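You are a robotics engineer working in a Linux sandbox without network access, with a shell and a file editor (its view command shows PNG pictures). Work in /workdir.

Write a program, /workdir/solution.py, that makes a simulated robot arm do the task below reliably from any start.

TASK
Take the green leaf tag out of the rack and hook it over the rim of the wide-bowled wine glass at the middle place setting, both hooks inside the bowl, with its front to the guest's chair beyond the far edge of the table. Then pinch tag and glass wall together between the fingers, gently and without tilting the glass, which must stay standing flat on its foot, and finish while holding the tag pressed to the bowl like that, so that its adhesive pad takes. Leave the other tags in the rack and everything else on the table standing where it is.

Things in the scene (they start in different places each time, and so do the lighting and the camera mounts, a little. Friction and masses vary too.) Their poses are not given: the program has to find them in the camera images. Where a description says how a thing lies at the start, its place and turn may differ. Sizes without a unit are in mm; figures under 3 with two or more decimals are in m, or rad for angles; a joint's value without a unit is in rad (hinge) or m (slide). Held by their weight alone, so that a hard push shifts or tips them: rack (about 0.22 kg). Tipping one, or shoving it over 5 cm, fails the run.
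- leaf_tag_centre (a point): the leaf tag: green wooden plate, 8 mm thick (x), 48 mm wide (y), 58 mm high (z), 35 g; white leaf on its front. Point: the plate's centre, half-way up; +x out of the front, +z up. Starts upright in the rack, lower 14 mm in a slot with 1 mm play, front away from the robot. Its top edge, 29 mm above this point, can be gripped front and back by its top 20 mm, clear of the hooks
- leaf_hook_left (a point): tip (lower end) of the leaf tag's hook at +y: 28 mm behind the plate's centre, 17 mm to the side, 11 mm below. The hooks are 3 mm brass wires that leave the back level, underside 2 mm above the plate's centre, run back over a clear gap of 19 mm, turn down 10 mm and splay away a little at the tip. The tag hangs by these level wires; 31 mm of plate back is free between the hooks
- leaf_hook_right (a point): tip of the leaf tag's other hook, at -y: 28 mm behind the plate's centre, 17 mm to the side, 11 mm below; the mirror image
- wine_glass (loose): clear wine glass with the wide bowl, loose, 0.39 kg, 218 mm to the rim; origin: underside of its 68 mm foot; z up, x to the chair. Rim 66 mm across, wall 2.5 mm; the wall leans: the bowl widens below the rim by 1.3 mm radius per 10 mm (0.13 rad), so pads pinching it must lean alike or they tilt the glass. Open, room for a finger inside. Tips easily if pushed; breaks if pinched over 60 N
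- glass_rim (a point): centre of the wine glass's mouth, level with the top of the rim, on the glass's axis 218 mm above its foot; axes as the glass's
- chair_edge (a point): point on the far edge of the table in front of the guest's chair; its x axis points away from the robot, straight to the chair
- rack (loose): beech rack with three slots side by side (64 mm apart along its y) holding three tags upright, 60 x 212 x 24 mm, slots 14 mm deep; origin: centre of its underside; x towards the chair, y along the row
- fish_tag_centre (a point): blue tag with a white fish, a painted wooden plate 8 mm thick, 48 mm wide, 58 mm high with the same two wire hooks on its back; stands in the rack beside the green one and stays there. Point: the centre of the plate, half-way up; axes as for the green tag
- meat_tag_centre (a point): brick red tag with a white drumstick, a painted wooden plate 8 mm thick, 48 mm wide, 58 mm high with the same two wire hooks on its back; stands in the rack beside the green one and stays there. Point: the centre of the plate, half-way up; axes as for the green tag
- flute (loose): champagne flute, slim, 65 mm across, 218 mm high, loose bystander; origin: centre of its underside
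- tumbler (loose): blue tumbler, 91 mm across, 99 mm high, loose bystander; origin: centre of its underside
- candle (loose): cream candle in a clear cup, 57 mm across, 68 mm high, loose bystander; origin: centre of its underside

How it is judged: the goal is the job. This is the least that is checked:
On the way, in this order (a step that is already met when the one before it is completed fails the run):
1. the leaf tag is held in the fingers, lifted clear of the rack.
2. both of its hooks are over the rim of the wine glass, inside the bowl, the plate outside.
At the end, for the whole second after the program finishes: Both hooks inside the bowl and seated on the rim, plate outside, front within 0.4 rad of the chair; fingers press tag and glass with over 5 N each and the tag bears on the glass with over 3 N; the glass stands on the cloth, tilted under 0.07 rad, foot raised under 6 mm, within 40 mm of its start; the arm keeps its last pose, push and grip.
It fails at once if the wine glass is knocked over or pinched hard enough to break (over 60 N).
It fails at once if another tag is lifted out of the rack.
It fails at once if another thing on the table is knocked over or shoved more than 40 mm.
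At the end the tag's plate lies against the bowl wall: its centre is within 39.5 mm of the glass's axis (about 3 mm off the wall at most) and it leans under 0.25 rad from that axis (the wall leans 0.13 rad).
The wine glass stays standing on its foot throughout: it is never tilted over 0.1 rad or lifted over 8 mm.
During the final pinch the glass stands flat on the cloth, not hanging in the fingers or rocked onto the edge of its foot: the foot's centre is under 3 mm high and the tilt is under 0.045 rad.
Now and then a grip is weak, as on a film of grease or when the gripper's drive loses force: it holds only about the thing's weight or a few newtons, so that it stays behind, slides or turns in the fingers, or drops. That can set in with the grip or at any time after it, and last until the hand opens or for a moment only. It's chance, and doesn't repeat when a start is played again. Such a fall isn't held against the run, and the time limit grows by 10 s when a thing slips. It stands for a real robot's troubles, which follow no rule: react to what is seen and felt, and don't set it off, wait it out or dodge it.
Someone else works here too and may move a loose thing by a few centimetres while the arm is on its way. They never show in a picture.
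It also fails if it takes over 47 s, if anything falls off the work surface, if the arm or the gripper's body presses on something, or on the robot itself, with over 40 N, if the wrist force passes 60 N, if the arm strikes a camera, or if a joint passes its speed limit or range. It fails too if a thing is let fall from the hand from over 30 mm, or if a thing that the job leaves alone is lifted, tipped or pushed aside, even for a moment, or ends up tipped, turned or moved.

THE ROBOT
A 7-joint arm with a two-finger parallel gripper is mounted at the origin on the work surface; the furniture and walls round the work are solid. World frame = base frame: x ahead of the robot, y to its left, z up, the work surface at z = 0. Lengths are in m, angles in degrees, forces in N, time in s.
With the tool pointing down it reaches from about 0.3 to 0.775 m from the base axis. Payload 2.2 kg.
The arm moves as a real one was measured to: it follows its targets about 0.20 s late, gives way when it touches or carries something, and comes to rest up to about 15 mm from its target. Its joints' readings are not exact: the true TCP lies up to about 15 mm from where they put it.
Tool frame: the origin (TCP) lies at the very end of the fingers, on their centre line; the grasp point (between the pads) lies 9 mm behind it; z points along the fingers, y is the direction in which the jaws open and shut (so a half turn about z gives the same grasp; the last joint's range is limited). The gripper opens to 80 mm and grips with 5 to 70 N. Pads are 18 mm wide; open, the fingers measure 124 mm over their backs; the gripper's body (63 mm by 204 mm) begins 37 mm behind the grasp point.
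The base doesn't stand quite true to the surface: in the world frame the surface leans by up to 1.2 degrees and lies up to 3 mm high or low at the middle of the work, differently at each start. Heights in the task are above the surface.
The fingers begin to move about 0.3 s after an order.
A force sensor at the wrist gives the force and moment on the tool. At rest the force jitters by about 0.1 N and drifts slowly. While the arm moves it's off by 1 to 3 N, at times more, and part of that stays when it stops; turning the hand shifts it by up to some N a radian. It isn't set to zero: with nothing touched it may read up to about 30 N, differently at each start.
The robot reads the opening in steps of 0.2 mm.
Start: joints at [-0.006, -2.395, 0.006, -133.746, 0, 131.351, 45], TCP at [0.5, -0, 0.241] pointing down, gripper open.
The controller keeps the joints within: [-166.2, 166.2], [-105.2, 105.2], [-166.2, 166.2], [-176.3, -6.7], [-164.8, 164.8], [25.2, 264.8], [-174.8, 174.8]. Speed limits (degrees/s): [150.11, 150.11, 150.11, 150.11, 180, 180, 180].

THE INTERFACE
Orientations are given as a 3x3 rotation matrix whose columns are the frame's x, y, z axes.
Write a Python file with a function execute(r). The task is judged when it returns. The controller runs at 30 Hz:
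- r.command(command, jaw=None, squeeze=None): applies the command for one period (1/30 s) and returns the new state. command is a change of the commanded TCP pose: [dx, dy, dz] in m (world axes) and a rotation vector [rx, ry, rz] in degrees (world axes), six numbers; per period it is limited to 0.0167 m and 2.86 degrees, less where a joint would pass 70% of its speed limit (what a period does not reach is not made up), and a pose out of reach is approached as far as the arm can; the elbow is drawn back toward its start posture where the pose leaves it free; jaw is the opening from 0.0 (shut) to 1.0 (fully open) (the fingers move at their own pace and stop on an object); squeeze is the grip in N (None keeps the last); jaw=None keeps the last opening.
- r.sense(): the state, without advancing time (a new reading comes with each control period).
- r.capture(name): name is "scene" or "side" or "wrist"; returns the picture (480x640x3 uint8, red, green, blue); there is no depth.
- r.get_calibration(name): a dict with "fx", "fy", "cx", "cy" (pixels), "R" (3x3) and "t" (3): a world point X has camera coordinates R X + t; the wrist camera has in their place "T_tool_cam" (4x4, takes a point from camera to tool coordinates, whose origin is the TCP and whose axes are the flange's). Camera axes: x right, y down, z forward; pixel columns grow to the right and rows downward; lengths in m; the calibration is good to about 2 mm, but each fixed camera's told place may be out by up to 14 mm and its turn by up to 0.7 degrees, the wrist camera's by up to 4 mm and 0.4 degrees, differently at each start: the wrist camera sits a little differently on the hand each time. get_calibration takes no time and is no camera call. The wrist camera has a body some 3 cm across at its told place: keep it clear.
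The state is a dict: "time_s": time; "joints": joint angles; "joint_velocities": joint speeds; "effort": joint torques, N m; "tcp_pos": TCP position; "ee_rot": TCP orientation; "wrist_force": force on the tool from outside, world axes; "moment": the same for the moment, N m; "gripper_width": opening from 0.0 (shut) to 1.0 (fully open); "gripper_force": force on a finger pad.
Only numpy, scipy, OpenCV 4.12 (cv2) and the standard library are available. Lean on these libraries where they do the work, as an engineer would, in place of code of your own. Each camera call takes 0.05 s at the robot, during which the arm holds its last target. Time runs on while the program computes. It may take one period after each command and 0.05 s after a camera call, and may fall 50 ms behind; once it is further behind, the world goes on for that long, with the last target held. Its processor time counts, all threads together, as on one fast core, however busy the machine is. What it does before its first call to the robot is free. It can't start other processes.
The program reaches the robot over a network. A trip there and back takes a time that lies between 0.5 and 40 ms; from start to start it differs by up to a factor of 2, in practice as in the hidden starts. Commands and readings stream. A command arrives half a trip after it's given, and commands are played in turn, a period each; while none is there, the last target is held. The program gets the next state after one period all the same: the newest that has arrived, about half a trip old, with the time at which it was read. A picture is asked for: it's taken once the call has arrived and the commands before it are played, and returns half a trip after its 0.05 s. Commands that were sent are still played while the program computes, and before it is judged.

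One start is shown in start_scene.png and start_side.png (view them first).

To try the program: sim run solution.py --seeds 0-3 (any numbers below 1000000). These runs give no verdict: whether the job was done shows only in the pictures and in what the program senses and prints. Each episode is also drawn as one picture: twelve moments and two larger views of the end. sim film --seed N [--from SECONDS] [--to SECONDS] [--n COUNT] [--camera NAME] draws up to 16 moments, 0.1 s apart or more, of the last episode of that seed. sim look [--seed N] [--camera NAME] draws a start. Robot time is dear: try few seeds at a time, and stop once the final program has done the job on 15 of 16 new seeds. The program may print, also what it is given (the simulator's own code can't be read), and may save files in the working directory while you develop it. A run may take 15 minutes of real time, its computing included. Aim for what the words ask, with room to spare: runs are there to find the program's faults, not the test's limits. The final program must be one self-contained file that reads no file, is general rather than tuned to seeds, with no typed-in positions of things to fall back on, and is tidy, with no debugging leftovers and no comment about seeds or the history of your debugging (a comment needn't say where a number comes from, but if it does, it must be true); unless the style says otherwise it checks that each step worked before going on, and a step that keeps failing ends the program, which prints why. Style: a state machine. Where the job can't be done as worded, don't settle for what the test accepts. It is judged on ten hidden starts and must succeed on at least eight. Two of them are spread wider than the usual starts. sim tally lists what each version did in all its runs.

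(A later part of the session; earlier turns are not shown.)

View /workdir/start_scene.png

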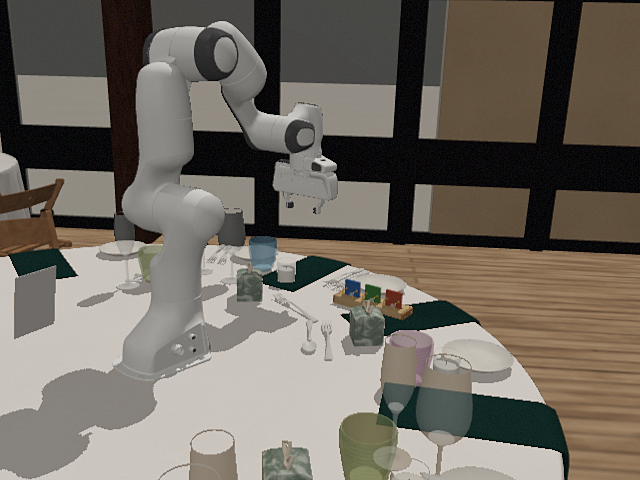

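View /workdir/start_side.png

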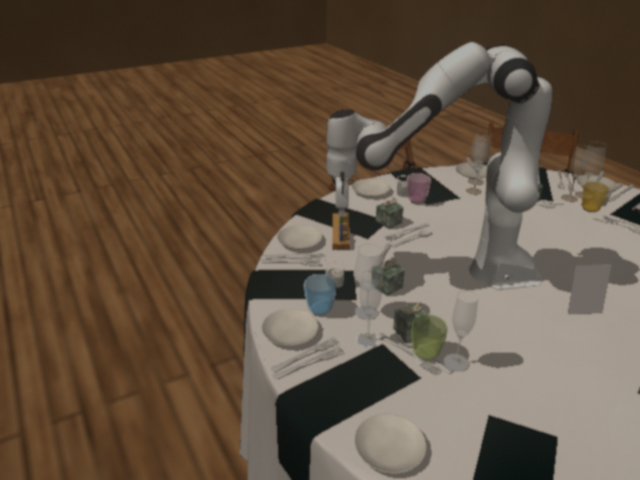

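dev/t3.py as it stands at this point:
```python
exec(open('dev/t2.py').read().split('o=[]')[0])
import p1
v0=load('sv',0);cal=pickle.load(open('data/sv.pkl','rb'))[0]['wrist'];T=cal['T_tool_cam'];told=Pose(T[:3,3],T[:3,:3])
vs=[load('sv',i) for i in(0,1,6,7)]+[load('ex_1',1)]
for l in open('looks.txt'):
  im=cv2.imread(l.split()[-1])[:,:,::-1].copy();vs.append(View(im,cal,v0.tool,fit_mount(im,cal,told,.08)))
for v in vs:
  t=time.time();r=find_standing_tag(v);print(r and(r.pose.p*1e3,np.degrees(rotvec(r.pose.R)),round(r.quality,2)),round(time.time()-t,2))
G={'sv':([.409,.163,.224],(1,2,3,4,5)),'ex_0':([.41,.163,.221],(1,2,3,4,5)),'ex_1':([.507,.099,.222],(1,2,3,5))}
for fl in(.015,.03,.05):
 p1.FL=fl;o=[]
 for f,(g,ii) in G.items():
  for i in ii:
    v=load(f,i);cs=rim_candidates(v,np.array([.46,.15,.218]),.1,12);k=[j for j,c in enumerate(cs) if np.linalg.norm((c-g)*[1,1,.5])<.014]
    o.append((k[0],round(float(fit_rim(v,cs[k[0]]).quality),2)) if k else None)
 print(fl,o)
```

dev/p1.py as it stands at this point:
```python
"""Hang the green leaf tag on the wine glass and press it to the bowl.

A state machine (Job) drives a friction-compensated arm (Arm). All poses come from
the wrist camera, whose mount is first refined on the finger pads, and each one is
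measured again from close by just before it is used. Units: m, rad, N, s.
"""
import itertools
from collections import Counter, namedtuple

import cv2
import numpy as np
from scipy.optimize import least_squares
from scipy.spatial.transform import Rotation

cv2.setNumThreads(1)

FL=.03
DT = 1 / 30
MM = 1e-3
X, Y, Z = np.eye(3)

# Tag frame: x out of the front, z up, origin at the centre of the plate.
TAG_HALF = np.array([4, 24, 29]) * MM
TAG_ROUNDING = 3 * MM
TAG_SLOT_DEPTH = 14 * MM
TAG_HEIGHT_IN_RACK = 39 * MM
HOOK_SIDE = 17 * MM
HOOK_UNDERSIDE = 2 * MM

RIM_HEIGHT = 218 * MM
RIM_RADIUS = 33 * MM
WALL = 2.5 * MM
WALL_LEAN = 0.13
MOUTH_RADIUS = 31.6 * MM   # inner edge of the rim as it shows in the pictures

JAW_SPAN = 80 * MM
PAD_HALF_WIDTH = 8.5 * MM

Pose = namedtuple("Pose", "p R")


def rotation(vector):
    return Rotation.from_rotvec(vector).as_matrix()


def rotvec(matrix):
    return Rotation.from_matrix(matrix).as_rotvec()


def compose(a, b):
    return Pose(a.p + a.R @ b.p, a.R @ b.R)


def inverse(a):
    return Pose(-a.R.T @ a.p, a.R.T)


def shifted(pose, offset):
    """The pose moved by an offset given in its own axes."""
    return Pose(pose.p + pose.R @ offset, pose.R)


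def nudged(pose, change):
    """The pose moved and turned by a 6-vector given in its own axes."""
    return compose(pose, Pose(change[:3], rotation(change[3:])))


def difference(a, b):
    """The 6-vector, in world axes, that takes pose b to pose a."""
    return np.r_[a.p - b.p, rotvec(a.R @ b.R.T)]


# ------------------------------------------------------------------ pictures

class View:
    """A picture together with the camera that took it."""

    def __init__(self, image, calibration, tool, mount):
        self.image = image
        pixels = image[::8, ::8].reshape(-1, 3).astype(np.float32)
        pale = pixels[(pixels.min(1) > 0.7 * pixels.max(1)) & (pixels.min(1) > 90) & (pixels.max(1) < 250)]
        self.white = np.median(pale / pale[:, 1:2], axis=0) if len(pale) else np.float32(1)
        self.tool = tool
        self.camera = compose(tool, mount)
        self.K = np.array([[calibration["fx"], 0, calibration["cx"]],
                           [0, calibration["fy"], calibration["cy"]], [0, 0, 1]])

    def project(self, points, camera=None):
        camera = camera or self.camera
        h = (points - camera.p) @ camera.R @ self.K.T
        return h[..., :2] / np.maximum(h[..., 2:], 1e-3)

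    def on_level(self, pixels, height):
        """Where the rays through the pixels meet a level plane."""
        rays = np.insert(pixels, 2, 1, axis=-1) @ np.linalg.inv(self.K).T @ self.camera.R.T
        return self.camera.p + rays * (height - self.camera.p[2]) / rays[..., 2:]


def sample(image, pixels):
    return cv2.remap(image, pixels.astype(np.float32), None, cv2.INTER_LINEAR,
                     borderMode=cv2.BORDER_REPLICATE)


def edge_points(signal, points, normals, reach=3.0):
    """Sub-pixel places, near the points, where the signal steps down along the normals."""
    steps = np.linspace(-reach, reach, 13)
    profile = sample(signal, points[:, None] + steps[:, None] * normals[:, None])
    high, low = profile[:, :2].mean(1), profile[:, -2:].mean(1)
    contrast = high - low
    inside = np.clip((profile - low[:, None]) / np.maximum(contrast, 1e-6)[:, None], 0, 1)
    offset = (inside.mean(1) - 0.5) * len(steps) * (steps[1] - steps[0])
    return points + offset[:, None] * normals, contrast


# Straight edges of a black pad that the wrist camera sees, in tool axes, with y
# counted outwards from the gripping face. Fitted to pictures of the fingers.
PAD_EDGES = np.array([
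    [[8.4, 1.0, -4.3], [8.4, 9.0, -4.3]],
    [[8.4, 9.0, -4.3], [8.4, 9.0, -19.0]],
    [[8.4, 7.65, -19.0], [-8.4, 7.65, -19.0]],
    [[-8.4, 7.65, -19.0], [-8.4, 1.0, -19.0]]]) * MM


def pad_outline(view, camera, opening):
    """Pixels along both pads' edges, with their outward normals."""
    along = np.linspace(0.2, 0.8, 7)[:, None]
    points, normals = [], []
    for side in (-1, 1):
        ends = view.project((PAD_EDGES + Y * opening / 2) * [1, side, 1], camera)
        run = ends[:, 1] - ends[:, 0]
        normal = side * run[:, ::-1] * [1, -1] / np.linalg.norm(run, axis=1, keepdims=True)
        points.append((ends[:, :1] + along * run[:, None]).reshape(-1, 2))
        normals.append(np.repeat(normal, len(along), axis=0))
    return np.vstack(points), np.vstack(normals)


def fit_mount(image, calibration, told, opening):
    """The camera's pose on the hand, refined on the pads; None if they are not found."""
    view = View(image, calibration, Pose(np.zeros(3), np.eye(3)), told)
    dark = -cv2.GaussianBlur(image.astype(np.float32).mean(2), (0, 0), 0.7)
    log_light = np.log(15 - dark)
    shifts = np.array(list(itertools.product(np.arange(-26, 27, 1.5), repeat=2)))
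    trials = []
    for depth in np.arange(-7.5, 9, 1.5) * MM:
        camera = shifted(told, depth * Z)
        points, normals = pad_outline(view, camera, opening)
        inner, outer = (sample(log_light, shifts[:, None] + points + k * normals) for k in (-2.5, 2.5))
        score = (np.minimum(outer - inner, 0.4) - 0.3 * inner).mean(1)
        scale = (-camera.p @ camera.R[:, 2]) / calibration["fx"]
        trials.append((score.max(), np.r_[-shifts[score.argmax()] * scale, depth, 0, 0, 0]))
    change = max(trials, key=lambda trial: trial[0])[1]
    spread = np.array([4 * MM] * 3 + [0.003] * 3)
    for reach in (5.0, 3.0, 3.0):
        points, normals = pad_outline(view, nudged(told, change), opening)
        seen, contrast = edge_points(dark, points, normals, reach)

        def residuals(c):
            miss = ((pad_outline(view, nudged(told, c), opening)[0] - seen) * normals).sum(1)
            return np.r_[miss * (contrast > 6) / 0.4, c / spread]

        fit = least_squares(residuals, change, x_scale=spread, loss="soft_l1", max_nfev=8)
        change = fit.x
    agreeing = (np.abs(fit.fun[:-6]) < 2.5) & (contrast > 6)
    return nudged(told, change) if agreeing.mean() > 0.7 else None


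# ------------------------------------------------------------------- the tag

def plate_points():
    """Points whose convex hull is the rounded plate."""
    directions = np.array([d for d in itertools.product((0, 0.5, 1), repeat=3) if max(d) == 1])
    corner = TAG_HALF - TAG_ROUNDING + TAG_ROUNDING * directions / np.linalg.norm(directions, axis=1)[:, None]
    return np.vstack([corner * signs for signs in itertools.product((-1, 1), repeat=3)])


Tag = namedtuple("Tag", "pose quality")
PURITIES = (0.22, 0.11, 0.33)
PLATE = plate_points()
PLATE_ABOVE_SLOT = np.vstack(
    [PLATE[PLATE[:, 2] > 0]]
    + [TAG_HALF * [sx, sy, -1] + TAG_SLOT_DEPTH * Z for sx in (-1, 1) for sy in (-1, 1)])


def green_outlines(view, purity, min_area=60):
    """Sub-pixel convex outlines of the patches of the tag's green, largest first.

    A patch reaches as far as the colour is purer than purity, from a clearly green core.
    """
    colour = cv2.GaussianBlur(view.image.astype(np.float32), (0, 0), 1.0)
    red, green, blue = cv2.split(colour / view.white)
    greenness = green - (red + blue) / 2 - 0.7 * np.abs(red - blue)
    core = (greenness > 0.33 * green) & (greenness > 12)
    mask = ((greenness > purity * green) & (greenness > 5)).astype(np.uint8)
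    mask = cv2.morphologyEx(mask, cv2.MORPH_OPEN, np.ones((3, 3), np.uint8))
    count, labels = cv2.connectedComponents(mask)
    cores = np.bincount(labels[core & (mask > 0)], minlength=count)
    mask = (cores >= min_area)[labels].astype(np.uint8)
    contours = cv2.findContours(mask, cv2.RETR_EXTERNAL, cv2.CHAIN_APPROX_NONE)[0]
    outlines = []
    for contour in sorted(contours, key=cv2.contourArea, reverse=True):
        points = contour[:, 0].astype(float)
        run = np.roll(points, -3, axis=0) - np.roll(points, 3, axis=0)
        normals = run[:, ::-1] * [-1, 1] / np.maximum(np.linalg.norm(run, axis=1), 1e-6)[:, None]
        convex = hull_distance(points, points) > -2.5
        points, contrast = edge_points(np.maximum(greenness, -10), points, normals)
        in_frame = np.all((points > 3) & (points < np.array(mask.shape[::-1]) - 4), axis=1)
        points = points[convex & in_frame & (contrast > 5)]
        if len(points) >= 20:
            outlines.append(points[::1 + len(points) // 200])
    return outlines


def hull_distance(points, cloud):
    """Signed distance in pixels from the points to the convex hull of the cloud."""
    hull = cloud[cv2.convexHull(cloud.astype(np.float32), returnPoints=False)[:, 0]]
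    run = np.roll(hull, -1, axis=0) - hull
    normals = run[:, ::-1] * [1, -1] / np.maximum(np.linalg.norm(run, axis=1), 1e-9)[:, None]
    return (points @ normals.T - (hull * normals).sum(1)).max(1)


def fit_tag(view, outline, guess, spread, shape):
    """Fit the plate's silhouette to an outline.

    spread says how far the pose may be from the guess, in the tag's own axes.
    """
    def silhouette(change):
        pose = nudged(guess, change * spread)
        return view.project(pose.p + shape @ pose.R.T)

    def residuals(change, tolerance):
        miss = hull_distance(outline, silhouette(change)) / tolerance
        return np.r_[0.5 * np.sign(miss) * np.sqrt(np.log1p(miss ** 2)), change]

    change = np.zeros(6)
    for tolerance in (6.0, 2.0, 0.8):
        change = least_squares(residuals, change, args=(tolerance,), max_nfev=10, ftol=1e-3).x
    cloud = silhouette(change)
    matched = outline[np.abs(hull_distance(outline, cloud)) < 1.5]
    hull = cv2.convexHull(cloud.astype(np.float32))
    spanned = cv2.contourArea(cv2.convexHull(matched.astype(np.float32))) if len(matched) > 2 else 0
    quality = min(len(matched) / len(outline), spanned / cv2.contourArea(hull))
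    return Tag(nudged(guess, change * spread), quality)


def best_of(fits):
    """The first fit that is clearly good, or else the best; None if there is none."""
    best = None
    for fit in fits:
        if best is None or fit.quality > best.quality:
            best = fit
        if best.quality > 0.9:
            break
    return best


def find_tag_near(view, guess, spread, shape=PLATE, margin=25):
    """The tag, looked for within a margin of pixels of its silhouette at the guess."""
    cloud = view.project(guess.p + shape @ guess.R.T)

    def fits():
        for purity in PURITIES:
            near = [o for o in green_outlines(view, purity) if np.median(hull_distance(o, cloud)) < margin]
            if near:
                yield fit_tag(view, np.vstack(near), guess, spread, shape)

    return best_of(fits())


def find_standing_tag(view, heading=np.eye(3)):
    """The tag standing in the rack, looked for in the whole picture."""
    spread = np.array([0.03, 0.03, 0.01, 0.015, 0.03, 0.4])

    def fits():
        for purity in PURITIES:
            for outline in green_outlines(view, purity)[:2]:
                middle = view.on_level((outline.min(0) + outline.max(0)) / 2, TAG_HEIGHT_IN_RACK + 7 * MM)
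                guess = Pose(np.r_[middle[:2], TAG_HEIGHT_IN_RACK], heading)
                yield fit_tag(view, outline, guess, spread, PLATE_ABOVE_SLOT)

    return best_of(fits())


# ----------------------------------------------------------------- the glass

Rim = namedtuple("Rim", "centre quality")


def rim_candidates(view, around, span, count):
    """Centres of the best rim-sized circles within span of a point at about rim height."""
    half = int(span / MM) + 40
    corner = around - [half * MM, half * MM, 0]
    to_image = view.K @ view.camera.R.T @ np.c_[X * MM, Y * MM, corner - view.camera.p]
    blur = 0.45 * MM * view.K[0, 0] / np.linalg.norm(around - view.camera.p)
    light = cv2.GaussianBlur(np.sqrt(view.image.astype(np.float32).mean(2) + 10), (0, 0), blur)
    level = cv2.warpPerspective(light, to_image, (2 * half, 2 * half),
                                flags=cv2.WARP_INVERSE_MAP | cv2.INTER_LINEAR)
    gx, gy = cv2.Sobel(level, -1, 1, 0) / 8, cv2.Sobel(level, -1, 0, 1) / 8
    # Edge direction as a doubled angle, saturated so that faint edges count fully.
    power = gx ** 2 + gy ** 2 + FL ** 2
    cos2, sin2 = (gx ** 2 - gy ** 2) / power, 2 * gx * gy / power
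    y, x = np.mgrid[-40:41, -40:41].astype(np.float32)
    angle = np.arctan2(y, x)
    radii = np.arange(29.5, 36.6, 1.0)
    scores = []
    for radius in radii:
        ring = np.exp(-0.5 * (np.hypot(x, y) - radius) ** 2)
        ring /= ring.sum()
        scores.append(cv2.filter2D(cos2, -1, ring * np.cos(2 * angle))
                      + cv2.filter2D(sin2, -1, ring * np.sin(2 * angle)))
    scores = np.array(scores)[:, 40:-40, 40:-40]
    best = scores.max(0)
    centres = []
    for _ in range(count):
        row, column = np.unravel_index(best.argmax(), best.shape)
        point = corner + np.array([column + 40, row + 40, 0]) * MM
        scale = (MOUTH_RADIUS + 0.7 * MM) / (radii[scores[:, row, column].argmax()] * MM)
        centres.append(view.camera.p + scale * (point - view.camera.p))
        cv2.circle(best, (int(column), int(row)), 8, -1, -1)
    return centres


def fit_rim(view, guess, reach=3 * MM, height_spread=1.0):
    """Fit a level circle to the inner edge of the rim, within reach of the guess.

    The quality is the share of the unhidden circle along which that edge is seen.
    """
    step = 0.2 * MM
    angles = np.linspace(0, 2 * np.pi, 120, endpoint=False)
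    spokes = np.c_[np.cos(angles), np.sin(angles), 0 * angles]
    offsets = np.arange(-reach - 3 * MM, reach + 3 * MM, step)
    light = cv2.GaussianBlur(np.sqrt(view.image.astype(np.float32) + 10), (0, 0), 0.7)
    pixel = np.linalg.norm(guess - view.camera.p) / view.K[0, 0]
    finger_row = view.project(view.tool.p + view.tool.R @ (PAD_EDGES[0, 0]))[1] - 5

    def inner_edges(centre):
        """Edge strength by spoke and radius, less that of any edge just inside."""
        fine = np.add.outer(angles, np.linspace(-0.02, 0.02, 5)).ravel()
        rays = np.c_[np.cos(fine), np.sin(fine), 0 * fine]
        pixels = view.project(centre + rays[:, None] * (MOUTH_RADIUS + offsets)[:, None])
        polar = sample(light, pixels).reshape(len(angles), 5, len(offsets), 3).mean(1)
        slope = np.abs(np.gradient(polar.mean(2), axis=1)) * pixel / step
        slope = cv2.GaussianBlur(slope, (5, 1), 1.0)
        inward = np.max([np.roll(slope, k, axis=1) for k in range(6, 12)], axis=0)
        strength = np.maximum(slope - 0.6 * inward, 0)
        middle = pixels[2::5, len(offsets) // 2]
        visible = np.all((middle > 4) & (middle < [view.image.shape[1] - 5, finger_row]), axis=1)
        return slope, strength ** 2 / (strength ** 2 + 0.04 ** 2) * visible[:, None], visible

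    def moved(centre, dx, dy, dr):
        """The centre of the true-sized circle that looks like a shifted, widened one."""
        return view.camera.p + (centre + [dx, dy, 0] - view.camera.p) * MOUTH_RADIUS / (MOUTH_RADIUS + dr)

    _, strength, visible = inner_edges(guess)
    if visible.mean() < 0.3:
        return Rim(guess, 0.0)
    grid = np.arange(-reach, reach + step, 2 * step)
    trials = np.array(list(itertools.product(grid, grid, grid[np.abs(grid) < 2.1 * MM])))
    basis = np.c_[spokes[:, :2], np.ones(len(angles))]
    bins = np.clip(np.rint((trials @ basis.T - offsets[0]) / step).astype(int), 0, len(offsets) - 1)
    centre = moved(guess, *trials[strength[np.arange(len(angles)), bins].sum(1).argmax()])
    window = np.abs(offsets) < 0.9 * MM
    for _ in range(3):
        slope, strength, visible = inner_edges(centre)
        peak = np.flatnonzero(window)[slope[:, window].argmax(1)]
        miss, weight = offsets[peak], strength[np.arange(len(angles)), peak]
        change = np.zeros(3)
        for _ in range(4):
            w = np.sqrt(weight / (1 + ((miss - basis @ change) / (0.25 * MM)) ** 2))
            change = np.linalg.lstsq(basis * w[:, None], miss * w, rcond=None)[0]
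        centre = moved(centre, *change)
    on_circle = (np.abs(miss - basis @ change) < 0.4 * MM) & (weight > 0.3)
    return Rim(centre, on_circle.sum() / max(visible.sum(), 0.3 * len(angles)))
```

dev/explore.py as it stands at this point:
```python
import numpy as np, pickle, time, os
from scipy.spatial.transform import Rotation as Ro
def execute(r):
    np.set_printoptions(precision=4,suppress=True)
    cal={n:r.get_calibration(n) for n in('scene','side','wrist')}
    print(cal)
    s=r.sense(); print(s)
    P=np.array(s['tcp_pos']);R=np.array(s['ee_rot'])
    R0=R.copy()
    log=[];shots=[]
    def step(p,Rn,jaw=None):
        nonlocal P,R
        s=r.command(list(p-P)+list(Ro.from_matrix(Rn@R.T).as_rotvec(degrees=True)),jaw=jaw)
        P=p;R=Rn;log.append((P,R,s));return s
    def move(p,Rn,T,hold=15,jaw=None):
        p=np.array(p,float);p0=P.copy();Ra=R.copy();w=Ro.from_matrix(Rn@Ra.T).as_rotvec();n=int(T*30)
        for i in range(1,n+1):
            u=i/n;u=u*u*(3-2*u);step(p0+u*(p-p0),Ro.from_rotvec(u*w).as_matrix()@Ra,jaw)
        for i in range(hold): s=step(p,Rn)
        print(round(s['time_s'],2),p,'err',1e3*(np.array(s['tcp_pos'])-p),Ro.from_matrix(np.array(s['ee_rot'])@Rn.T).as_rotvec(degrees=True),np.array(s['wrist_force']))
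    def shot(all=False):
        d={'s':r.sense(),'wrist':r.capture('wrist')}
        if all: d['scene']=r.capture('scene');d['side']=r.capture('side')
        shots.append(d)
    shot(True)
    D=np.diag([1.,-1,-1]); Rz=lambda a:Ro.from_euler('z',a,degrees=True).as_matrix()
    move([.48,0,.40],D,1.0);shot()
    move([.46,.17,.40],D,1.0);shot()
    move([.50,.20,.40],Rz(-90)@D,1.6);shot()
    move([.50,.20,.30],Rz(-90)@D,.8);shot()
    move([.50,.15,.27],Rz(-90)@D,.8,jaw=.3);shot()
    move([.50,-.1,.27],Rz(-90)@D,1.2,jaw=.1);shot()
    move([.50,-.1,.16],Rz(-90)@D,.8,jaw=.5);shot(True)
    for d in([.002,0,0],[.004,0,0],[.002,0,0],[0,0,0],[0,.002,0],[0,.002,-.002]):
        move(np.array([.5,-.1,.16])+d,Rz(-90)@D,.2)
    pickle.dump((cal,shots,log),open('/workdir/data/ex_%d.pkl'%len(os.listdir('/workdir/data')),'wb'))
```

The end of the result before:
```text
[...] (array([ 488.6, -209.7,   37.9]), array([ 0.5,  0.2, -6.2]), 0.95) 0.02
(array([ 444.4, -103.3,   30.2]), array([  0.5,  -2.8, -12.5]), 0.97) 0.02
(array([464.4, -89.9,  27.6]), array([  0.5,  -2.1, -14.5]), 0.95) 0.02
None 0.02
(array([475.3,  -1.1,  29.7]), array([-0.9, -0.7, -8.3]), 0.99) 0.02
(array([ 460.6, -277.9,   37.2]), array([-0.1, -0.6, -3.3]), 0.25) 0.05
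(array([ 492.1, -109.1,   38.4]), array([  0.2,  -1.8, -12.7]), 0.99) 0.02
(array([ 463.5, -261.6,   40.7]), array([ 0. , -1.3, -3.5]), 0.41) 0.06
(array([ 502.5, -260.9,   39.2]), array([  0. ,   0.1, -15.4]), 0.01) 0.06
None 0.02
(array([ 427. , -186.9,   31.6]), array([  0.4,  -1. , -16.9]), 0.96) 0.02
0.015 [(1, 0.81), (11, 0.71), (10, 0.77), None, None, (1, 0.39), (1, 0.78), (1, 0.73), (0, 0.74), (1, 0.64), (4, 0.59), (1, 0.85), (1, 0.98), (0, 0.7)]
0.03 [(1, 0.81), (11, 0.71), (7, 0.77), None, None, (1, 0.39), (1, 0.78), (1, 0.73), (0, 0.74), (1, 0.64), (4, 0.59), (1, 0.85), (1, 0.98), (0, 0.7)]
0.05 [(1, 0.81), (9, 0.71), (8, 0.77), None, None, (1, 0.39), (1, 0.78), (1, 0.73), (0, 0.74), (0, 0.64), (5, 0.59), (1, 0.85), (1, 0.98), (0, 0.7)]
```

```bash
cd /workdir; python3 - <<'E'
s=open('dev/p1.py').read()
a=s.index('    # Edge direction as a doubled');b=s.index('    best = scores.max(0)')
s=s[:a]+'''    xx, yy, xy = (cv2.GaussianBlur(g, (0, 0), 0.9) for g in (gx * gx, gy * gy, gx * gy))
    # Edge direction as a doubled angle, saturated so that faint edges count fully.
    power = xx + yy + FL ** 2
    cos2, sin2 = (xx - yy) / power, 2 * xy / power
    clarity = np.hypot(cos2, sin2) + 1e-6
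    radii = np.arange(29.0, 36.6, 1.0)
    size = 2 * half - 80
    scores = np.zeros((len(radii), size, size), np.float32)
    for angle in np.linspace(0, np.pi, 32, endpoint=False):
        c, s = float(np.cos(2 * angle)), float(np.sin(2 * angle))
        aligned = np.maximum(cos2 * c + sin2 * s - 0.85 * clarity, 0)
        for score, radius in zip(scores, radii):
            for side in (-radius, radius):
                column, row = 40 + round(side * np.cos(angle)), 40 + round(side * np.sin(angle))
                score += aligned[row:row + size, column:column + size]
'''+s[b:]
a=s.index('def edge_points');b=s.index('# Straight edges')
s=s[:a]+'''def edge_points(image, points, normals, reach=3.0):
    """Sub-pixel places of the colour steps near the points, and each step's size."""
    steps = np.linspace(-reach, reach, 13)
    profile = sample(image, points[:, None] + steps[:, None] * normals[:, None]).astype(np.float32)
    inner, outer = profile[:, :2].mean(1), profile[:, -2:].mean(1)
    contrast = np.linalg.norm(inner - outer, axis=1) + 1e-6
    inside = np.einsum("nkc,nc->nk", profile - outer[:, None], inner - outer) / contrast[:, None] ** 2
    offset = (np.clip(inside, 0, 1).mean(1) - 0.5) * len(steps) * (steps[1] - steps[0])
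    return points + offset[:, None] * normals, contrast


'''+s[b:]
s=s.replace("edge_points(np.maximum(greenness, -10), points, normals)","edge_points(view.image, points, normals)").replace("(contrast > 5)","(contrast > 12)")
s=s.replace('''    dark = -cv2.GaussianBlur(image.astype(np.float32).mean(2), (0, 0), 0.7)
    log_light = np.log(15 - dark)''','''    log_light = np.log(15 + cv2.GaussianBlur(image.astype(np.float32).mean(2), (0, 0), 0.7))''').replace("edge_points(dark,","edge_points(image,").replace("contrast > 6","contrast > 12")
open('dev/p1.py','w').write(s)
E
OMP_NUM_THREADS=1 python3 dev/t3.py | grep -v ^None
```

```text
(array([471. , -37.3,  41.4]), array([ 0. , -0.8,  1.6]), 0.95) 0.02
(array([473.6, -44.8,  39.4]), array([ 0.1, -1.7,  2.1]), 0.97) 0.02
(array([471.9, -33.4,  43.8]), array([-0.5, -2.4,  4.4]), 0.84) 0.06
(array([472.2, -27.7,  47.6]), array([-0.6, -1.5,  3.7]), 0.88) 0.06
(array([ 467.6, -270.5,   33.8]), array([-0. ,  3.2, -0.3]), 0.62) 0.06
(array([ 472.6, -172.5,   45.7]), array([ 0.6, -0.9,  0.6]), 0.94) 0.04
(array([486.4, -89.7,  39.3]), array([ 0.4, -2.6, -8.7]), 0.96) 0.02
(array([485.4, -91.7,  37.8]), array([ 0.1, -2.1,  1.2]), 0.97) 0.02
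(array([ 451.5, -160.2,   45.3]), array([  0.4,  -1.6, -13.6]), 0.97) 0.02
(array([468.9, -84.8,  40.5]), array([  0.2,  -3.1, -10.4]), 0.97) 0.02
(array([499.7, -92. ,  40.4]), array([ 0.4, -2.1, -7.9]), 0.97) 0.04
(array([ 485.9, -194.8,   40.3]), array([-0. ,  0.7,  9. ]), 0.67) 0.07
(array([ 459.9, -104.5,   36.8]), array([  0.3,   0.6, -17.3]), 0.66) 0.07
(array([ 446.1, -245.7,   33.5]), array([  0.2,   4. , -21.8]), 0.37) 0.07
(array([ 491.2, -204. ,   45.9]), array([ 0.5, -1.7, -5.5]), 0.98) 0.02
(array([ 449. , -100.3,   40.4]), array([  0.4,  -3.3, -12. ]), 0.98) 0.02
(array([468.7, -87.2,  38.5]), array([  0.3,  -3.7, -14.1]), 0.98) 0.02
(array([478.9,  -1.7,  40.9]), array([-0.9, -1.9, -8.4]), 0.96) 0.02
(array([ 462.5, -274.6,   39.5]), array([-0.2, -1.4, -0.5]), 0.27) 0.05
(array([ 494.6, -106.3,   46.7]), array([  0.1,  -2.9, -12.2]), 0.98) 0.02
(array([ 466.8, -254.9,   48. ]), array([-0. , -2.9, -2.5]), 0.44) 0.06
(array([ 503. , -254. ,   39.1]), array([  0. ,   0.1, -15.7]), 0.09) 0.06
(array([ 432.8, -180.2,   42.5]), array([  0.4,  -2.5, -16. ]), 0.97) 0.02
0.015 [(1, 0.72), (3, 0.69), (3, 0.75), (2, 0.65), (5, 0.75), (1, 0.37), (1, 0.81), (1, 0.77), (0, 0.73), (1, 0.67), (1, 0.62), (1, 0.84), (0, 0.98), (0, 0.68)]
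0.03 [(1, 0.72), (2, 0.69), (2, 0.75), (2, 0.65), (5, 0.75), (1, 0.37), (1, 0.81), (1, 0.77), (0, 0.73), (1, 0.67), (1, 0.62), (1, 0.84), (0, 0.98), (0, 0.68)]
0.05 [(1, 0.72), (2, 0.69), (2, 0.77), (2, 0.65), (4, 0.75), (1, 0.37), (1, 0.81), (1, 0.77), (0, 0.73), (1, 0.67), (1, 0.62), (1, 0.84), (0, 0.98), (0, 0.68)]
```

```bash
cd /workdir; sed -i 's/^FL=.03$//; s/FL \*\* 2/0.04 ** 2/; s/def fit_rim(view, guess, reach=3 \* MM, height_spread=1.0)/def fit_rim(view, guess, reach=3 * MM)/' dev/p1.py
cat > dev/p2.py <<'E'


# ------------------------------------------------------------------- the arm

class Arm:
    """Follows reference poses closely by offsetting the commands for joint friction."""

    # Modified DH parameters (a, d, alpha) of the seven joints.
    LINKS = [(0, 0.333, 0), (0, 0, -np.pi / 2), (0, 0.316, np.pi / 2), (0.0825, 0, np.pi / 2),
             (-0.0825, 0.384, -np.pi / 2), (0, 0, np.pi / 2), (0.088, 0, np.pi / 2)]
    FLANGE_TO_TCP = 0.1126
    # Impedance, friction and sag, fitted to recorded moves of this arm.
    JOINT_STIFFNESS = np.diag([27, 32, 45, 30, 44, 29, 8.5])
    JOINT_DAMPING = np.diag([4.5, 7.5, 5.2, 6.7, 3.6, 2.9, 1.1])
    FLANGE_STIFFNESS = np.diag([410] * 3 + [16] * 3)
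    FLANGE_DAMPING = np.diag([31] * 3 + [1.8] * 3)
    FRICTION = np.array([0.6, 0.95, 0.7, 0.9, 1.1, 0.67, 0.38])
    SAG_FORCE = 2.0

    def __init__(self, robot):
        self.robot = robot
        self.state = robot.sense()
        self.reference = self.commanded = self.expected = self.pose
        self.delayed = [self.pose] * 3
        self.push = np.zeros(7)
        self.trim = np.zeros(7)
        self.grip = {}

    @property
    def pose(self):
        return Pose(np.array(self.state["tcp_pos"]), np.array(self.state["ee_rot"]))

    @property
    def opening(self):
        return self.state["gripper_width"] * JAW_SPAN

    def jacobian(self, point):
        frame, columns = np.eye(4), []
        for (a, d, alpha), angle in zip(self.LINKS, np.radians(self.state["joints"])):
            c, s, ca, sa = np.cos(angle), np.sin(angle), np.cos(alpha), np.sin(alpha)
            frame = frame @ [[c, -s, 0, a], [s * ca, c * ca, -sa, -sa * d],
                             [s * sa, c * sa, ca, ca * d], [0, 0, 0, 1]]
            columns.append(frame[:3, 2:].T)
        axes, origins = np.array(columns).transpose(1, 0, 2)
        return np.hstack([np.cross(axes, point - origins), axes]).T

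    def step(self, reference):
        """Follow the reference for one period."""
        pose = self.pose
        at_tcp = self.jacobian(pose.p)
        at_flange = self.jacobian(pose.p - self.FLANGE_TO_TCP * pose.R[:, 2])
        to_joints = np.linalg.pinv(at_tcp)
        self.delayed.append(reference)
        catch_up = 0.25 * difference(self.delayed.pop(0), self.expected)
        self.expected = Pose(self.expected.p + catch_up[:3], rotation(catch_up[3:]) @ self.expected.R)
        error = to_joints @ difference(self.expected, pose)
        speed = to_joints @ difference(reference, self.reference) / DT
        self.push = np.clip(0.3 * self.push + speed / 0.013 + error / 0.0026, -1, 1)
        if np.abs(speed).max() < 0.15:
            self.trim += 1.6 * DT * np.clip(error, -0.004, 0.004)
        stiffness = self.JOINT_STIFFNESS + at_flange.T @ self.FLANGE_STIFFNESS @ at_flange
        damping = self.JOINT_DAMPING + at_flange.T @ self.FLANGE_DAMPING @ at_flange
        torque = 0.95 * self.FRICTION * self.push + 0.5 * damping @ speed + self.SAG_FORCE * at_flange[2]
        offset = at_tcp @ (np.linalg.solve(stiffness, torque) + self.trim)
        self.reference = reference
        self.send(Pose(reference.p + offset[:3], rotation(offset[3:]) @ reference.R))

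    def send(self, target):
        change = difference(target, self.commanded)
        change /= max(1, np.linalg.norm(change[:3]) / 0.0165, np.linalg.norm(change[3:]) / 0.049)
        self.commanded = Pose(self.commanded.p + change[:3], rotation(change[3:]) @ self.commanded.R)
        self.state = self.robot.command(np.r_[change[:3], np.degrees(change[3:])], **self.grip)

    def move(self, goal, seconds, rise=(0, 1), cross=(0, 1), abort=None):
        """Move smoothly to the goal; False if abort() stopped it.

        rise and cross are the parts of the time taken by the vertical motion, and by the
        level motion and the turn.
        """
        start = self.reference
        change = difference(goal, start)
        for t in np.linspace(0, 1, round(seconds / DT) + 1)[1:]:
            up, over = (np.interp(t, window, (0, 1)) for window in (rise, cross))
            up, over = (u * u * (3 - 2 * u) for u in (up, over))
            self.step(Pose(start.p + change[:3] * [over, over, up], rotation(change[3:] * over) @ start.R))
            if abort and abort():
                return False
        return True

    def settle(self, tolerance=1 * MM, timeout=0.8):
        """Servo until the hand rests within the tolerance of the reference."""
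        recent = []
        for _ in range(round(timeout / DT)):
            self.step(self.reference)
            recent.append(self.pose.p)
            if (len(recent) > 3 and np.linalg.norm(recent[-1] - recent[-4]) < 0.4 * tolerance
                    and np.linalg.norm(recent[-1] - self.reference.p) < tolerance):
                break

    def rest(self, seconds):
        """Keep the last command, which leaves the arm still."""
        for _ in range(round(seconds / DT)):
            self.send(self.commanded)

    def set_jaws(self, opening, squeeze=None):
        self.grip = {"jaw": opening / JAW_SPAN, "squeeze": squeeze}

    def wait_for_jaws(self):
        self.rest(0.45)
        for _ in range(10):
            before = self.opening
            self.rest(0.1)
            if abs(self.opening - before) < 0.3 * MM:
                break

    def bump_detector(self, limit=7.0):
        """A test for a change of the wrist force from what it is now."""
        baseline = np.array(self.state["wrist_force"])
        return lambda: np.linalg.norm(self.state["wrist_force"] - baseline) > limit


# ------------------------------------------------------------------- the job

DOWN = np.diag([1.0, -1.0, -1.0])
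# The hand on an upright tag, in tag axes: jaws front and back, camera on the right.
ACROSS_PLATE = np.c_[-Y, -X, -Z]
# The hand leans to the right while it holds the tag, which keeps the wrist away from
# the tall glasses on the left when it is down at the rack.
GRASP = Pose((TAG_HALF[2] - 16 * MM) * Z, rotation(0.24 * X) @ ACROSS_PLATE)
SURVEY_POINTS = np.array([[0.50, 0.20, 0.42], [0.50, 0.07, 0.42], [0.50, -0.12, 0.42],
                          [0.43, 0.14, 0.42], [0.58, 0.14, 0.42]])
TRAVEL_HEIGHT = RIM_HEIGHT + 85 * MM
READY_OPENING = 28 * MM
CARRY_SQUEEZE = 30.0
PINCH_SQUEEZE = 13.0
PINCH_DEPTH = 12 * MM
# A flat pad meets the hollow inner wall with its edges, which adds to the wall's thickness.
PINCHED_WALL = WALL + PAD_HALF_WIDTH ** 2 / (2 * (RIM_RADIUS - WALL))
MAX_ATTEMPTS = 4


def yaw_only(pose):
    return Pose(pose.p, rotation(np.arctan2(pose.R[1, 0], pose.R[0, 0]) * Z))


def wall_frame(rim, bearing=0.0):
    """The rim's outer edge at a bearing (0: towards the chair); x out of the wall, z up along it."""
    turn = rotation(bearing * Z)
    return Pose(rim + turn @ (RIM_RADIUS * X), turn @ rotation(-WALL_LEAN * Y))


def hanging_pose(rim, gap=0.0, lift=0.0):
    """The tag on the rim, with its back a gap off the wall and its hooks a lift above their seat."""
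    seat_inset = RIM_RADIUS - np.sqrt((RIM_RADIUS - WALL) ** 2 - HOOK_SIDE ** 2)
    seat = seat_inset * np.sin(WALL_LEAN) - HOOK_UNDERSIDE
    return shifted(wall_frame(rim), np.array([TAG_HALF[0] + gap, 0, seat + lift]))


class GiveUp(Exception):
    pass


class Job:
    """The state machine: each state is a method that returns the next one."""

    def __init__(self, robot):
        self.robot = robot
        self.arm = Arm(robot)
        self.calibration = robot.get_calibration("wrist")
        told = np.array(self.calibration["T_tool_cam"])
        self.mount = Pose(told[:3, 3], told[:3, :3])
        self.failures = Counter()
        self.rim = None        # centre of the glass's mouth
        self.tag = None        # the tag's pose when it is out of the hand
        self.held = None       # the tag's pose in the hand
        self.bearing = 0.0     # where on the rim the tag hangs

    def run(self):
        self.state = self.calibrate
        try:
            while self.state:
                self.state = self.state()
            self.report("done: holding the tag pressed to the bowl")
        except GiveUp as reason:
            self.report(f"giving up in {self.state.__name__}: {reason}")

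    def report(self, text):
        print(f"{self.arm.state['time_s']:5.1f} s  {text}")

    def retry(self, reason, state):
        """Count a failure of the present state and go on with the given one."""
        self.failures[self.state.__name__] += 1
        if self.failures[self.state.__name__] >= MAX_ATTEMPTS:
            raise GiveUp(reason)
        self.report(f"{self.state.__name__}: {reason}")
        return state

    # ---- sensing and moving

    def look(self):
        image = self.robot.capture("wrist")
        self.arm.state = self.robot.sense()
        return View(image, self.calibration, self.arm.pose, self.mount)

    def travel(self, goal, abort=None):
        """Go to a pose, crossing the table above the glasses."""
        start = self.arm.reference
        if start.p[2] < TRAVEL_HEIGHT - 0.03:
            climb = TRAVEL_HEIGHT - start.p[2]
            if not self.arm.move(Pose(start.p + climb * Z, start.R), 0.5 + 2.8 * climb, abort=abort):
                return False
        change = difference(goal, self.arm.reference)
        crossing = 0.4 + max(2.8 * np.linalg.norm(change[:3] * [1, 1, goal.p[2] > TRAVEL_HEIGHT]),
                             0.8 * np.linalg.norm(change[3:]))
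        if goal.p[2] > TRAVEL_HEIGHT - 0.03:
            return self.arm.move(goal, crossing, abort=abort)
        above = Pose(np.r_[goal.p[:2], TRAVEL_HEIGHT], goal.R)
        return (self.arm.move(above, crossing, abort=abort)
                and self.arm.move(goal, 0.4 + 3.2 * (TRAVEL_HEIGHT - goal.p[2]), abort=abort))

    def holding(self):
        return abs(self.arm.opening - 2 * TAG_HALF[0]) < 2 * MM

    def hand_for(self, tag):
        """The hand pose that brings the held tag to a pose."""
        return compose(tag, inverse(self.held))

    def measure_held(self, view):
        """The tag's pose in the hand, or None if it is not seen there."""
        spread = np.array([0.3 * MM, 3 * MM, 4 * MM, 0.12, 0.004, 0.004])
        tag = find_tag_near(view, compose(view.tool, self.held), spread, margin=12)
        return compose(inverse(view.tool), tag.pose) if tag and tag.quality > 0.5 else None

    def track_rim(self, view):
        """Refine the rim from close by; False if it is not where it was."""
        rim = fit_rim(view, self.rim)
        if rim.quality < 0.4 or np.linalg.norm(rim.centre - self.rim) > 6 * MM:
            return False
        self.rim = rim.centre
        return True

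    # ---- states

    def calibrate(self):
        mount = fit_mount(self.robot.capture("wrist"), self.calibration, self.mount, self.arm.opening)
        if mount is None:
            self.arm.move(shifted(self.arm.reference, -0.04 * Z), 0.5)
            return self.retry("the finger pads are not seen", self.calibrate)
        self.mount = mount
        self.arm.set_jaws(READY_OPENING)
        return self.survey

    def survey(self):
        """Find the tag, and the one rim-sized circle that stays put between two views."""
        circles, best = [], 0.0
        for point in SURVEY_POINTS:
            self.travel(Pose(point, DOWN))
            self.arm.settle(4 * MM, 0.5)
            view = self.look()
            tag = find_standing_tag(view)
            if tag and tag.quality > max(best, 0.3):
                self.tag, best = tag
            if self.rim is None:
                below = np.r_[point[:2], RIM_HEIGHT]
                seen = [fit_rim(view, centre) for centre in rim_candidates(view, below, 0.16, 7)]
                seen = [c for c in seen if c.quality > 0.4 and abs(c.centre[2] - RIM_HEIGHT) < 0.022]
                pairs = [(a.quality + b.quality, (a.centre + b.centre) / 2) for a in seen for b in circles
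                         if np.linalg.norm((a.centre - b.centre) * [1, 1, 0.5]) < 9 * MM]
                if pairs:
                    self.rim = max(pairs, key=lambda pair: pair[0])[1]
                circles += seen
            if self.rim is not None and self.tag is not None:
                return self.inspect_tag
        raise GiveUp("the wine glass is not found" if self.rim is None else "the green tag is not found")

    def inspect_tag(self):
        """Measure the tag from in front of it, with the hand already turned for the grasp."""
        upright = yaw_only(self.tag)
        goal = compose(shifted(upright, np.array([65, 0, 68]) * MM), GRASP)
        self.arm.set_jaws(READY_OPENING)
        if np.linalg.norm(goal.p - self.arm.reference.p) < 0.13:
            self.arm.move(goal, 1.0, rise=(0, 0.6), cross=(0.2, 1))
        else:
            self.travel(goal)
        self.arm.settle(2 * MM, 0.6)
        tag = find_standing_tag(self.look(), upright.R)
        if tag is None or tag.quality < 0.3:
            self.tag = None
            return self.retry("the tag is out of sight", self.survey)
        self.tag = tag.pose
        if tag.quality < 0.6 or np.linalg.norm((tag.pose.p - upright.p)[:2]) > 0.03:
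            return self.retry("the tag needs a better view", self.inspect_tag)
        return self.grasp

    def grasp(self):
        self.arm.move(compose(shifted(self.tag, 32 * MM * Z), GRASP), 0.8)
        self.arm.settle(1.5 * MM, 0.6)
        spread = np.array([3 * MM, 1.5 * MM, 1 * MM, 0.005, 0.01, 0.05])
        tag = find_tag_near(self.look(), self.tag, spread, PLATE_ABOVE_SLOT)
        if tag is None or tag.quality < 0.4 or np.linalg.norm(tag.pose.p - self.tag.p) > 5 * MM:
            return self.retry("the tag has moved", self.inspect_tag)
        self.tag = tag.pose
        if not self.arm.move(compose(self.tag, GRASP), 0.8, abort=self.arm.bump_detector()):
            return self.retry("the fingers met something", self.inspect_tag)
        self.arm.settle(0.8 * MM, 0.6)
        self.arm.set_jaws(0, CARRY_SQUEEZE)
        self.arm.wait_for_jaws()
        if not self.holding():
            self.let_go()
            return self.retry("the fingers did not close on the plate", self.inspect_tag)
        in_plane = difference(compose(inverse(self.arm.pose), self.tag), inverse(GRASP))[:3] * [1, 0, 1]
        self.held = Pose(inverse(GRASP).p + in_plane, GRASP.R.T)
        return self.lift

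    def let_go(self):
        self.arm.set_jaws(READY_OPENING)
        self.arm.wait_for_jaws()

    def lift(self):
        """Draw the tag up its slot, and check that it follows before it is out."""
        before = self.measure_held(self.look())
        self.arm.move(self.hand_for(shifted(self.tag, 10 * MM * Z)), 0.5)
        self.arm.settle(2 * MM, 0.4)
        after = self.measure_held(self.look())
        if not self.holding() or (before and after and np.linalg.norm(after.p - before.p) > 3 * MM):
            self.let_go()
            return self.retry("the tag slid in the fingers", self.inspect_tag)
        self.arm.move(self.hand_for(shifted(self.tag, 24 * MM * Z)), 0.4)
        return self.carry

    def carry(self):
        over_glass = self.hand_for(hanging_pose(self.rim, 7 * MM, 66 * MM))
        if not self.travel(over_glass, abort=lambda: not self.holding()):
            raise GiveUp("the tag fell")
        self.arm.settle(2 * MM, 0.6)
        return self.aim

    def aim(self):
        """Above the glass: measure the tag in the hand, and the rim, which may have been moved."""
        view = self.look()
        held = self.measure_held(view)
        if not self.holding():
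            raise GiveUp("the tag fell")
        self.held = held or self.held
        rims = [fit_rim(view, centre) for centre in rim_candidates(view, self.rim, 0.06, 6)]
        rims = [r for r in rims if r.quality > 0.45 and abs(r.centre[2] - self.rim[2]) < 0.015]
        if not rims:
            self.arm.move(Pose(self.arm.reference.p + 0.025 * Z, self.arm.reference.R), 0.4)
            self.arm.settle(2 * MM, 0.5)
            return self.retry("the rim is not seen", self.aim)
        rim = max(rims, key=lambda r: r.quality - 8 * np.linalg.norm(r.centre - self.rim)).centre
        moved = np.linalg.norm((rim - self.rim)[:2])
        self.rim = rim
        if moved > 12 * MM:
            return self.retry(f"the glass is {moved / MM:.0f} mm from where it was", self.carry)
        return self.hook

    def hook(self):
        """Lower the plate outside the wall and the hooks inside it, looking at each stop."""
        for gap, lift, seconds in np.array([[9, 40, 500], [6, 17, 600], [1.2, 0.5, 800]]) * MM:
            goal = self.hand_for(hanging_pose(self.rim, gap, lift))
            arrived = self.arm.move(goal, seconds, cross=(0, 0.8), abort=self.arm.bump_detector(5.0))
            self.arm.settle(1 * MM, 0.5)
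            view = self.look()
            if not self.holding():
                raise GiveUp("the tag fell")
            if not (arrived and self.track_rim(view)):
                self.arm.move(self.hand_for(hanging_pose(self.rim, 6 * MM, 66 * MM)), 1.0, cross=(0, 0.5))
                self.arm.settle(2 * MM, 0.5)
                return self.retry("the rim is not where it was", self.aim)
            self.held = self.measure_held(view) or self.held
        goal = self.hand_for(hanging_pose(self.rim, 1.2 * MM, 0.5 * MM))
        if np.linalg.norm(goal.p - self.arm.pose.p) > 1 * MM:
            self.arm.move(goal, 0.3)
            self.arm.settle(0.6 * MM, 0.6)
        return self.release

    def pinch_pose(self, depth):
        middle = TAG_HALF[0] - PINCHED_WALL / 2
        return compose(wall_frame(self.rim, self.bearing), Pose(np.array([middle, 0, -depth]), ACROSS_PLATE))

    def release(self):
        self.let_go()
        return self.check_hanging

    def check_hanging(self):
        """With the open fingers either side of the tag's top, see that it hangs on the rim."""
        self.arm.move(self.pinch_pose(-14 * MM), 0.7)
        self.arm.settle(1 * MM, 0.6)
        view = self.look()
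        if not self.track_rim(view):
            return self.retry("the rim is not where it was", self.check_hanging)
        spread = np.array([2 * MM, 3 * MM, 1.5 * MM, 0.03, 0.08, 0.08])
        seated = hanging_pose(self.rim)
        tag = find_tag_near(view, seated, spread)
        if tag is None or tag.quality < 0.4:
            return self.retry("the tag is not seen on the rim", self.check_hanging)
        offset = tag.pose.p - self.rim
        self.bearing = np.arctan2(offset[1], offset[0])
        return self.pinch

    def pinch(self):
        arrived = self.arm.move(self.pinch_pose(PINCH_DEPTH), 1.0, abort=self.arm.bump_detector(5.0))
        self.arm.settle(0.8 * MM, 0.6)
        if not (arrived and self.track_rim(self.look())):
            return self.retry("the way down is not clear", self.check_hanging)
        self.arm.move(self.pinch_pose(PINCH_DEPTH), 0.2)
        self.arm.settle(0.5 * MM, 0.8)
        self.arm.set_jaws(0, PINCH_SQUEEZE)
        self.arm.wait_for_jaws()
        return self.check_pinch

    def check_pinch(self):
        self.arm.rest(0.3)
        rim = fit_rim(self.look(), self.rim)
        self.report(f"{self.arm.opening / MM:.1f} mm {self.arm.state['gripper_force']:.1f} N rim {(rim.centre - self.rim) / MM}")
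        return None


def execute(r):
    Job(r).run()
E
cat > dev/rec.py <<'E'


import pickle as _pk, os as _os
np.set_printoptions(precision=1, suppress=True, linewidth=200)
_LOG={'steps':[],'views':[],'calls':[]}
def _f(p): return f"{p.p*1e3} {np.degrees(rotvec(p.R))}"
def _wrap(cls,name,fn):
    o=getattr(cls,name)
    def w(self,*a,**k):
        r=o(self,*a,**k);fn(self,r,*a,**k);return r
    w.__name__=name;setattr(cls,name,w)
_V=_os.path.exists('/workdir/verbose')
def _p(*a):
    if _V: print('       ',*a)
_wrap(Arm,'send',lambda s,r,t:_LOG['steps'].append((s.state,tuple(s.reference),tuple(s.commanded))))
def _look(s,v):
    _LOG['views'].append(dict(t=s.arm.state['time_s'],state=s.state.__name__,image=v.image,tool=tuple(v.tool),mount=tuple(s.mount),cal=s.calibration,rim=s.rim,held=s.held and tuple(s.held),tag=s.tag and tuple(s.tag),s=s.arm.state))
    _p(len(_LOG['views'])-1,'%.1f'%s.arm.state['time_s'],s.state.__name__,'err',difference(s.arm.pose,s.arm.reference)*[1e3,1e3,1e3,57,57,57],'F',s.arm.state['wrist_force'],'w %.1f gf %.1f'%(s.arm.opening*1e3,s.arm.state['gripper_force']))
_wrap(Job,'look',_look)
_wrap(Job,'measure_held',lambda s,r,v:_p('     held',r and _f(compose(GRASP,r))))
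def _w2(name,fn):
    o=globals()[name]
    def w(*a,**k):
        r=o(*a,**k);fn(r,*a);return r
    globals()[name]=w
_w2('fit_rim',lambda r,*a:r.quality>.4 and _p('     rim',r.centre*1e3,'%.2f'%r.quality))
for _n in('find_tag_near','find_standing_tag'):_w2(_n,lambda r,*a:_p('     tag',r and _f(r.pose)+' %.2f'%r.quality))
def execute(r):
    j=Job(r)
    try: j.run()
    finally:
        _LOG['end']={n:r.capture(n) for n in('scene','side','wrist')};_LOG['cal']={n:r.get_calibration(n) for n in('scene','side')}
        n=len([f for f in _os.listdir('/workdir/data') if f.startswith('run')]);print('saved',n)
        _pk.dump(_LOG,open('/workdir/data/run%d.pkl'%n,'wb'))
E
cat > dev/go.sh <<'E'
cd /workdir; cat solution.py dev/rec.py > dev/devrun.py; sim run dev/devrun.py --seeds $1
E
cat dev/p1.py dev/p2.py > solution.py; touch verbose; sh dev/go.sh 0
```

```text
seed 0: ran (26.7 s, 0.73 s of it while the program computed)
  peaks (forces smoothed over 0.04 s; joint_speed as a share of its limit): {'wrist_N': 2.15, 'joint_speed': 0.32}
  printed:
            0 2.3 survey err [ 1.3 -3.7 -1.9 -0.   0.  -0.2] F [  7.8  15.2 -25.1] w 28.0 gf 0.0
                 tag [475.9 -47.   40.1] [ 0.1 -1.5  1.6] 0.96
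                 rim [411.4 159.7 222.1] 0.67
                 rim [491.8 246.2 209.4] 0.70
                 rim [500.  229.3 163.8] 0.45
                 rim [350.1 335.3 190.8] 0.53
                 rim [488.3 249.1 199.8] 0.59
                 rim [569.7 200.7 168.7] 0.44
            1 3.9 survey err [ 0.1  1.4 -0.6 -0.   0.1 -0. ] F [  7.6  14.4 -25.1] w 28.0 gf 0.0
                 tag [473.6 -48.   37.6] [-0.  -1.5  2.4] 0.95
                 rim [489.2 212.5 204.3] 0.67
                 rim [410.4 157.5 219.4] 0.57
                 rim [498.6 187.1 164.1] 0.52
            2 7.3 inspect_tag err [ 1.1  0.4  1.9 -0.  -0.1  0.2] F [  8.5  13.5 -25.3] w 28.0 gf 0.0
                 tag [469.  -33.7  42.4] [-1.  -2.1  5.2] 0.79
            3 8.9 grasp err [ 1.4 -0.2  0.8 -0.  -0.1 -0. ] F [  8.3  13.8 -25.2] w 28.0 gf 0.0
                 tag [470.5 -30.5  44.6] [-1.1 -0.9  3.7] 0.88
            4 11.2 lift err [ 0.5 -3.5  1.1 -0.2 -0.1  0.3] F [  8.4  13.9 -25.1] w 7.8 gf 30.0
                 tag [470.7 -29.4  45.9] [-0.1 -1.1  4. ] 0.86
                 held [0.  4.6 0.4] [ 1.2 -0.1  0.1]
            5 12.1 lift err [-0.1 -0.3  0.2  0.1  0.  -0.2] F [  8.8  13.7 -25.5] w 7.8 gf 30.0
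                 tag [470.2 -29.2  55.9] [ 0.6 -0.9  3.6] 0.90
                 held [0.1 5.  0.2] [ 1.6 -0.1  0.1]
            6 15.2 aim err [-0.3 -0.5 -1.1 -0.1  0.2 -0.2] F [  8.5  14.1 -25.3] w 7.8 gf 30.0
                 tag [446.  159.5 286.1] [ 0.9 -7.3  0. ] 0.97
                 held [ 0.1  5.  -0.4] [1.  0.  0.1]
                 rim [409.1 166.6 225.9] 0.54
            7 16.4 hook err [ 0.1 -0.8  0.2 -0.1  0.  -0. ] F [  7.8  12.9 -25.2] w 7.8 gf 30.0
                 rim [409.  167.5 225.8] 0.59
                 tag [450.  166.  266.3] [-0.5 -7.4  0. ] 0.98
                 held [ 0.1  5.2 -0.5] [ 0.6 -0.   0.2]
            8 17.6 hook err [0.  0.1 0.6 0.1 0.  0. ] F [  8.3  13.9 -25.9] w 7.8 gf 30.0
                 rim [409.  169.2 225. ] 0.61
                 tag [450.  167.9 243.3] [ 0.  -7.4 -0. ] 0.95
                 held [ 0.1  5.5 -0.7] [0.5 0.  0.1]
            9 19.0 hook err [ 0.4  0.3  1.6  0.1 -0.1  0.1] F [  8.2  13.6 -23.6] w 7.8 gf 30.0
                 rim [409.5 167.5 226.7] 0.44
                 tag [447.6 169.5 226.7] [-0.1 -7.5 -0. ] 0.96
                 held [ 0.2  5.5 -0.8] [0.3 0.1 0.1]
            10 21.8 check_hanging err [ 0.1 -0.9 -0.2  0.1 -0.  -0. ] F [  8.8  14.  -25. ] w 28.0 gf 0.1
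                 rim [409.6 167.3 229.1] 0.79
                 tag [450.2 172.9 228.2] [ 0.9  0.4 -1. ] 0.96
            11 23.1 pinch err [ 0.2 -0.2  0.2 -0.   0.1 -0.3] F [  8.6  13.9 -24.7] w 28.0 gf 0.1
                 rim [408.8 169.3 226.7] 0.64
            12 25.1 check_pinch err [ 0.2  0.3  0.5  0.1 -0.   0. ] F [  8.   13.8 -24.8] w 11.3 gf 12.9
                 rim [410.6 169.9 231.7] 0.64
     25.1 s  11.3 mm 12.9 N rim [1.8 0.6 5. ]
     25.1 s  done: holding the tag pressed to the bowl
    saved 0
seed 0 drawn, picture: /workdir/pics/film_4_0.png
1 run
```

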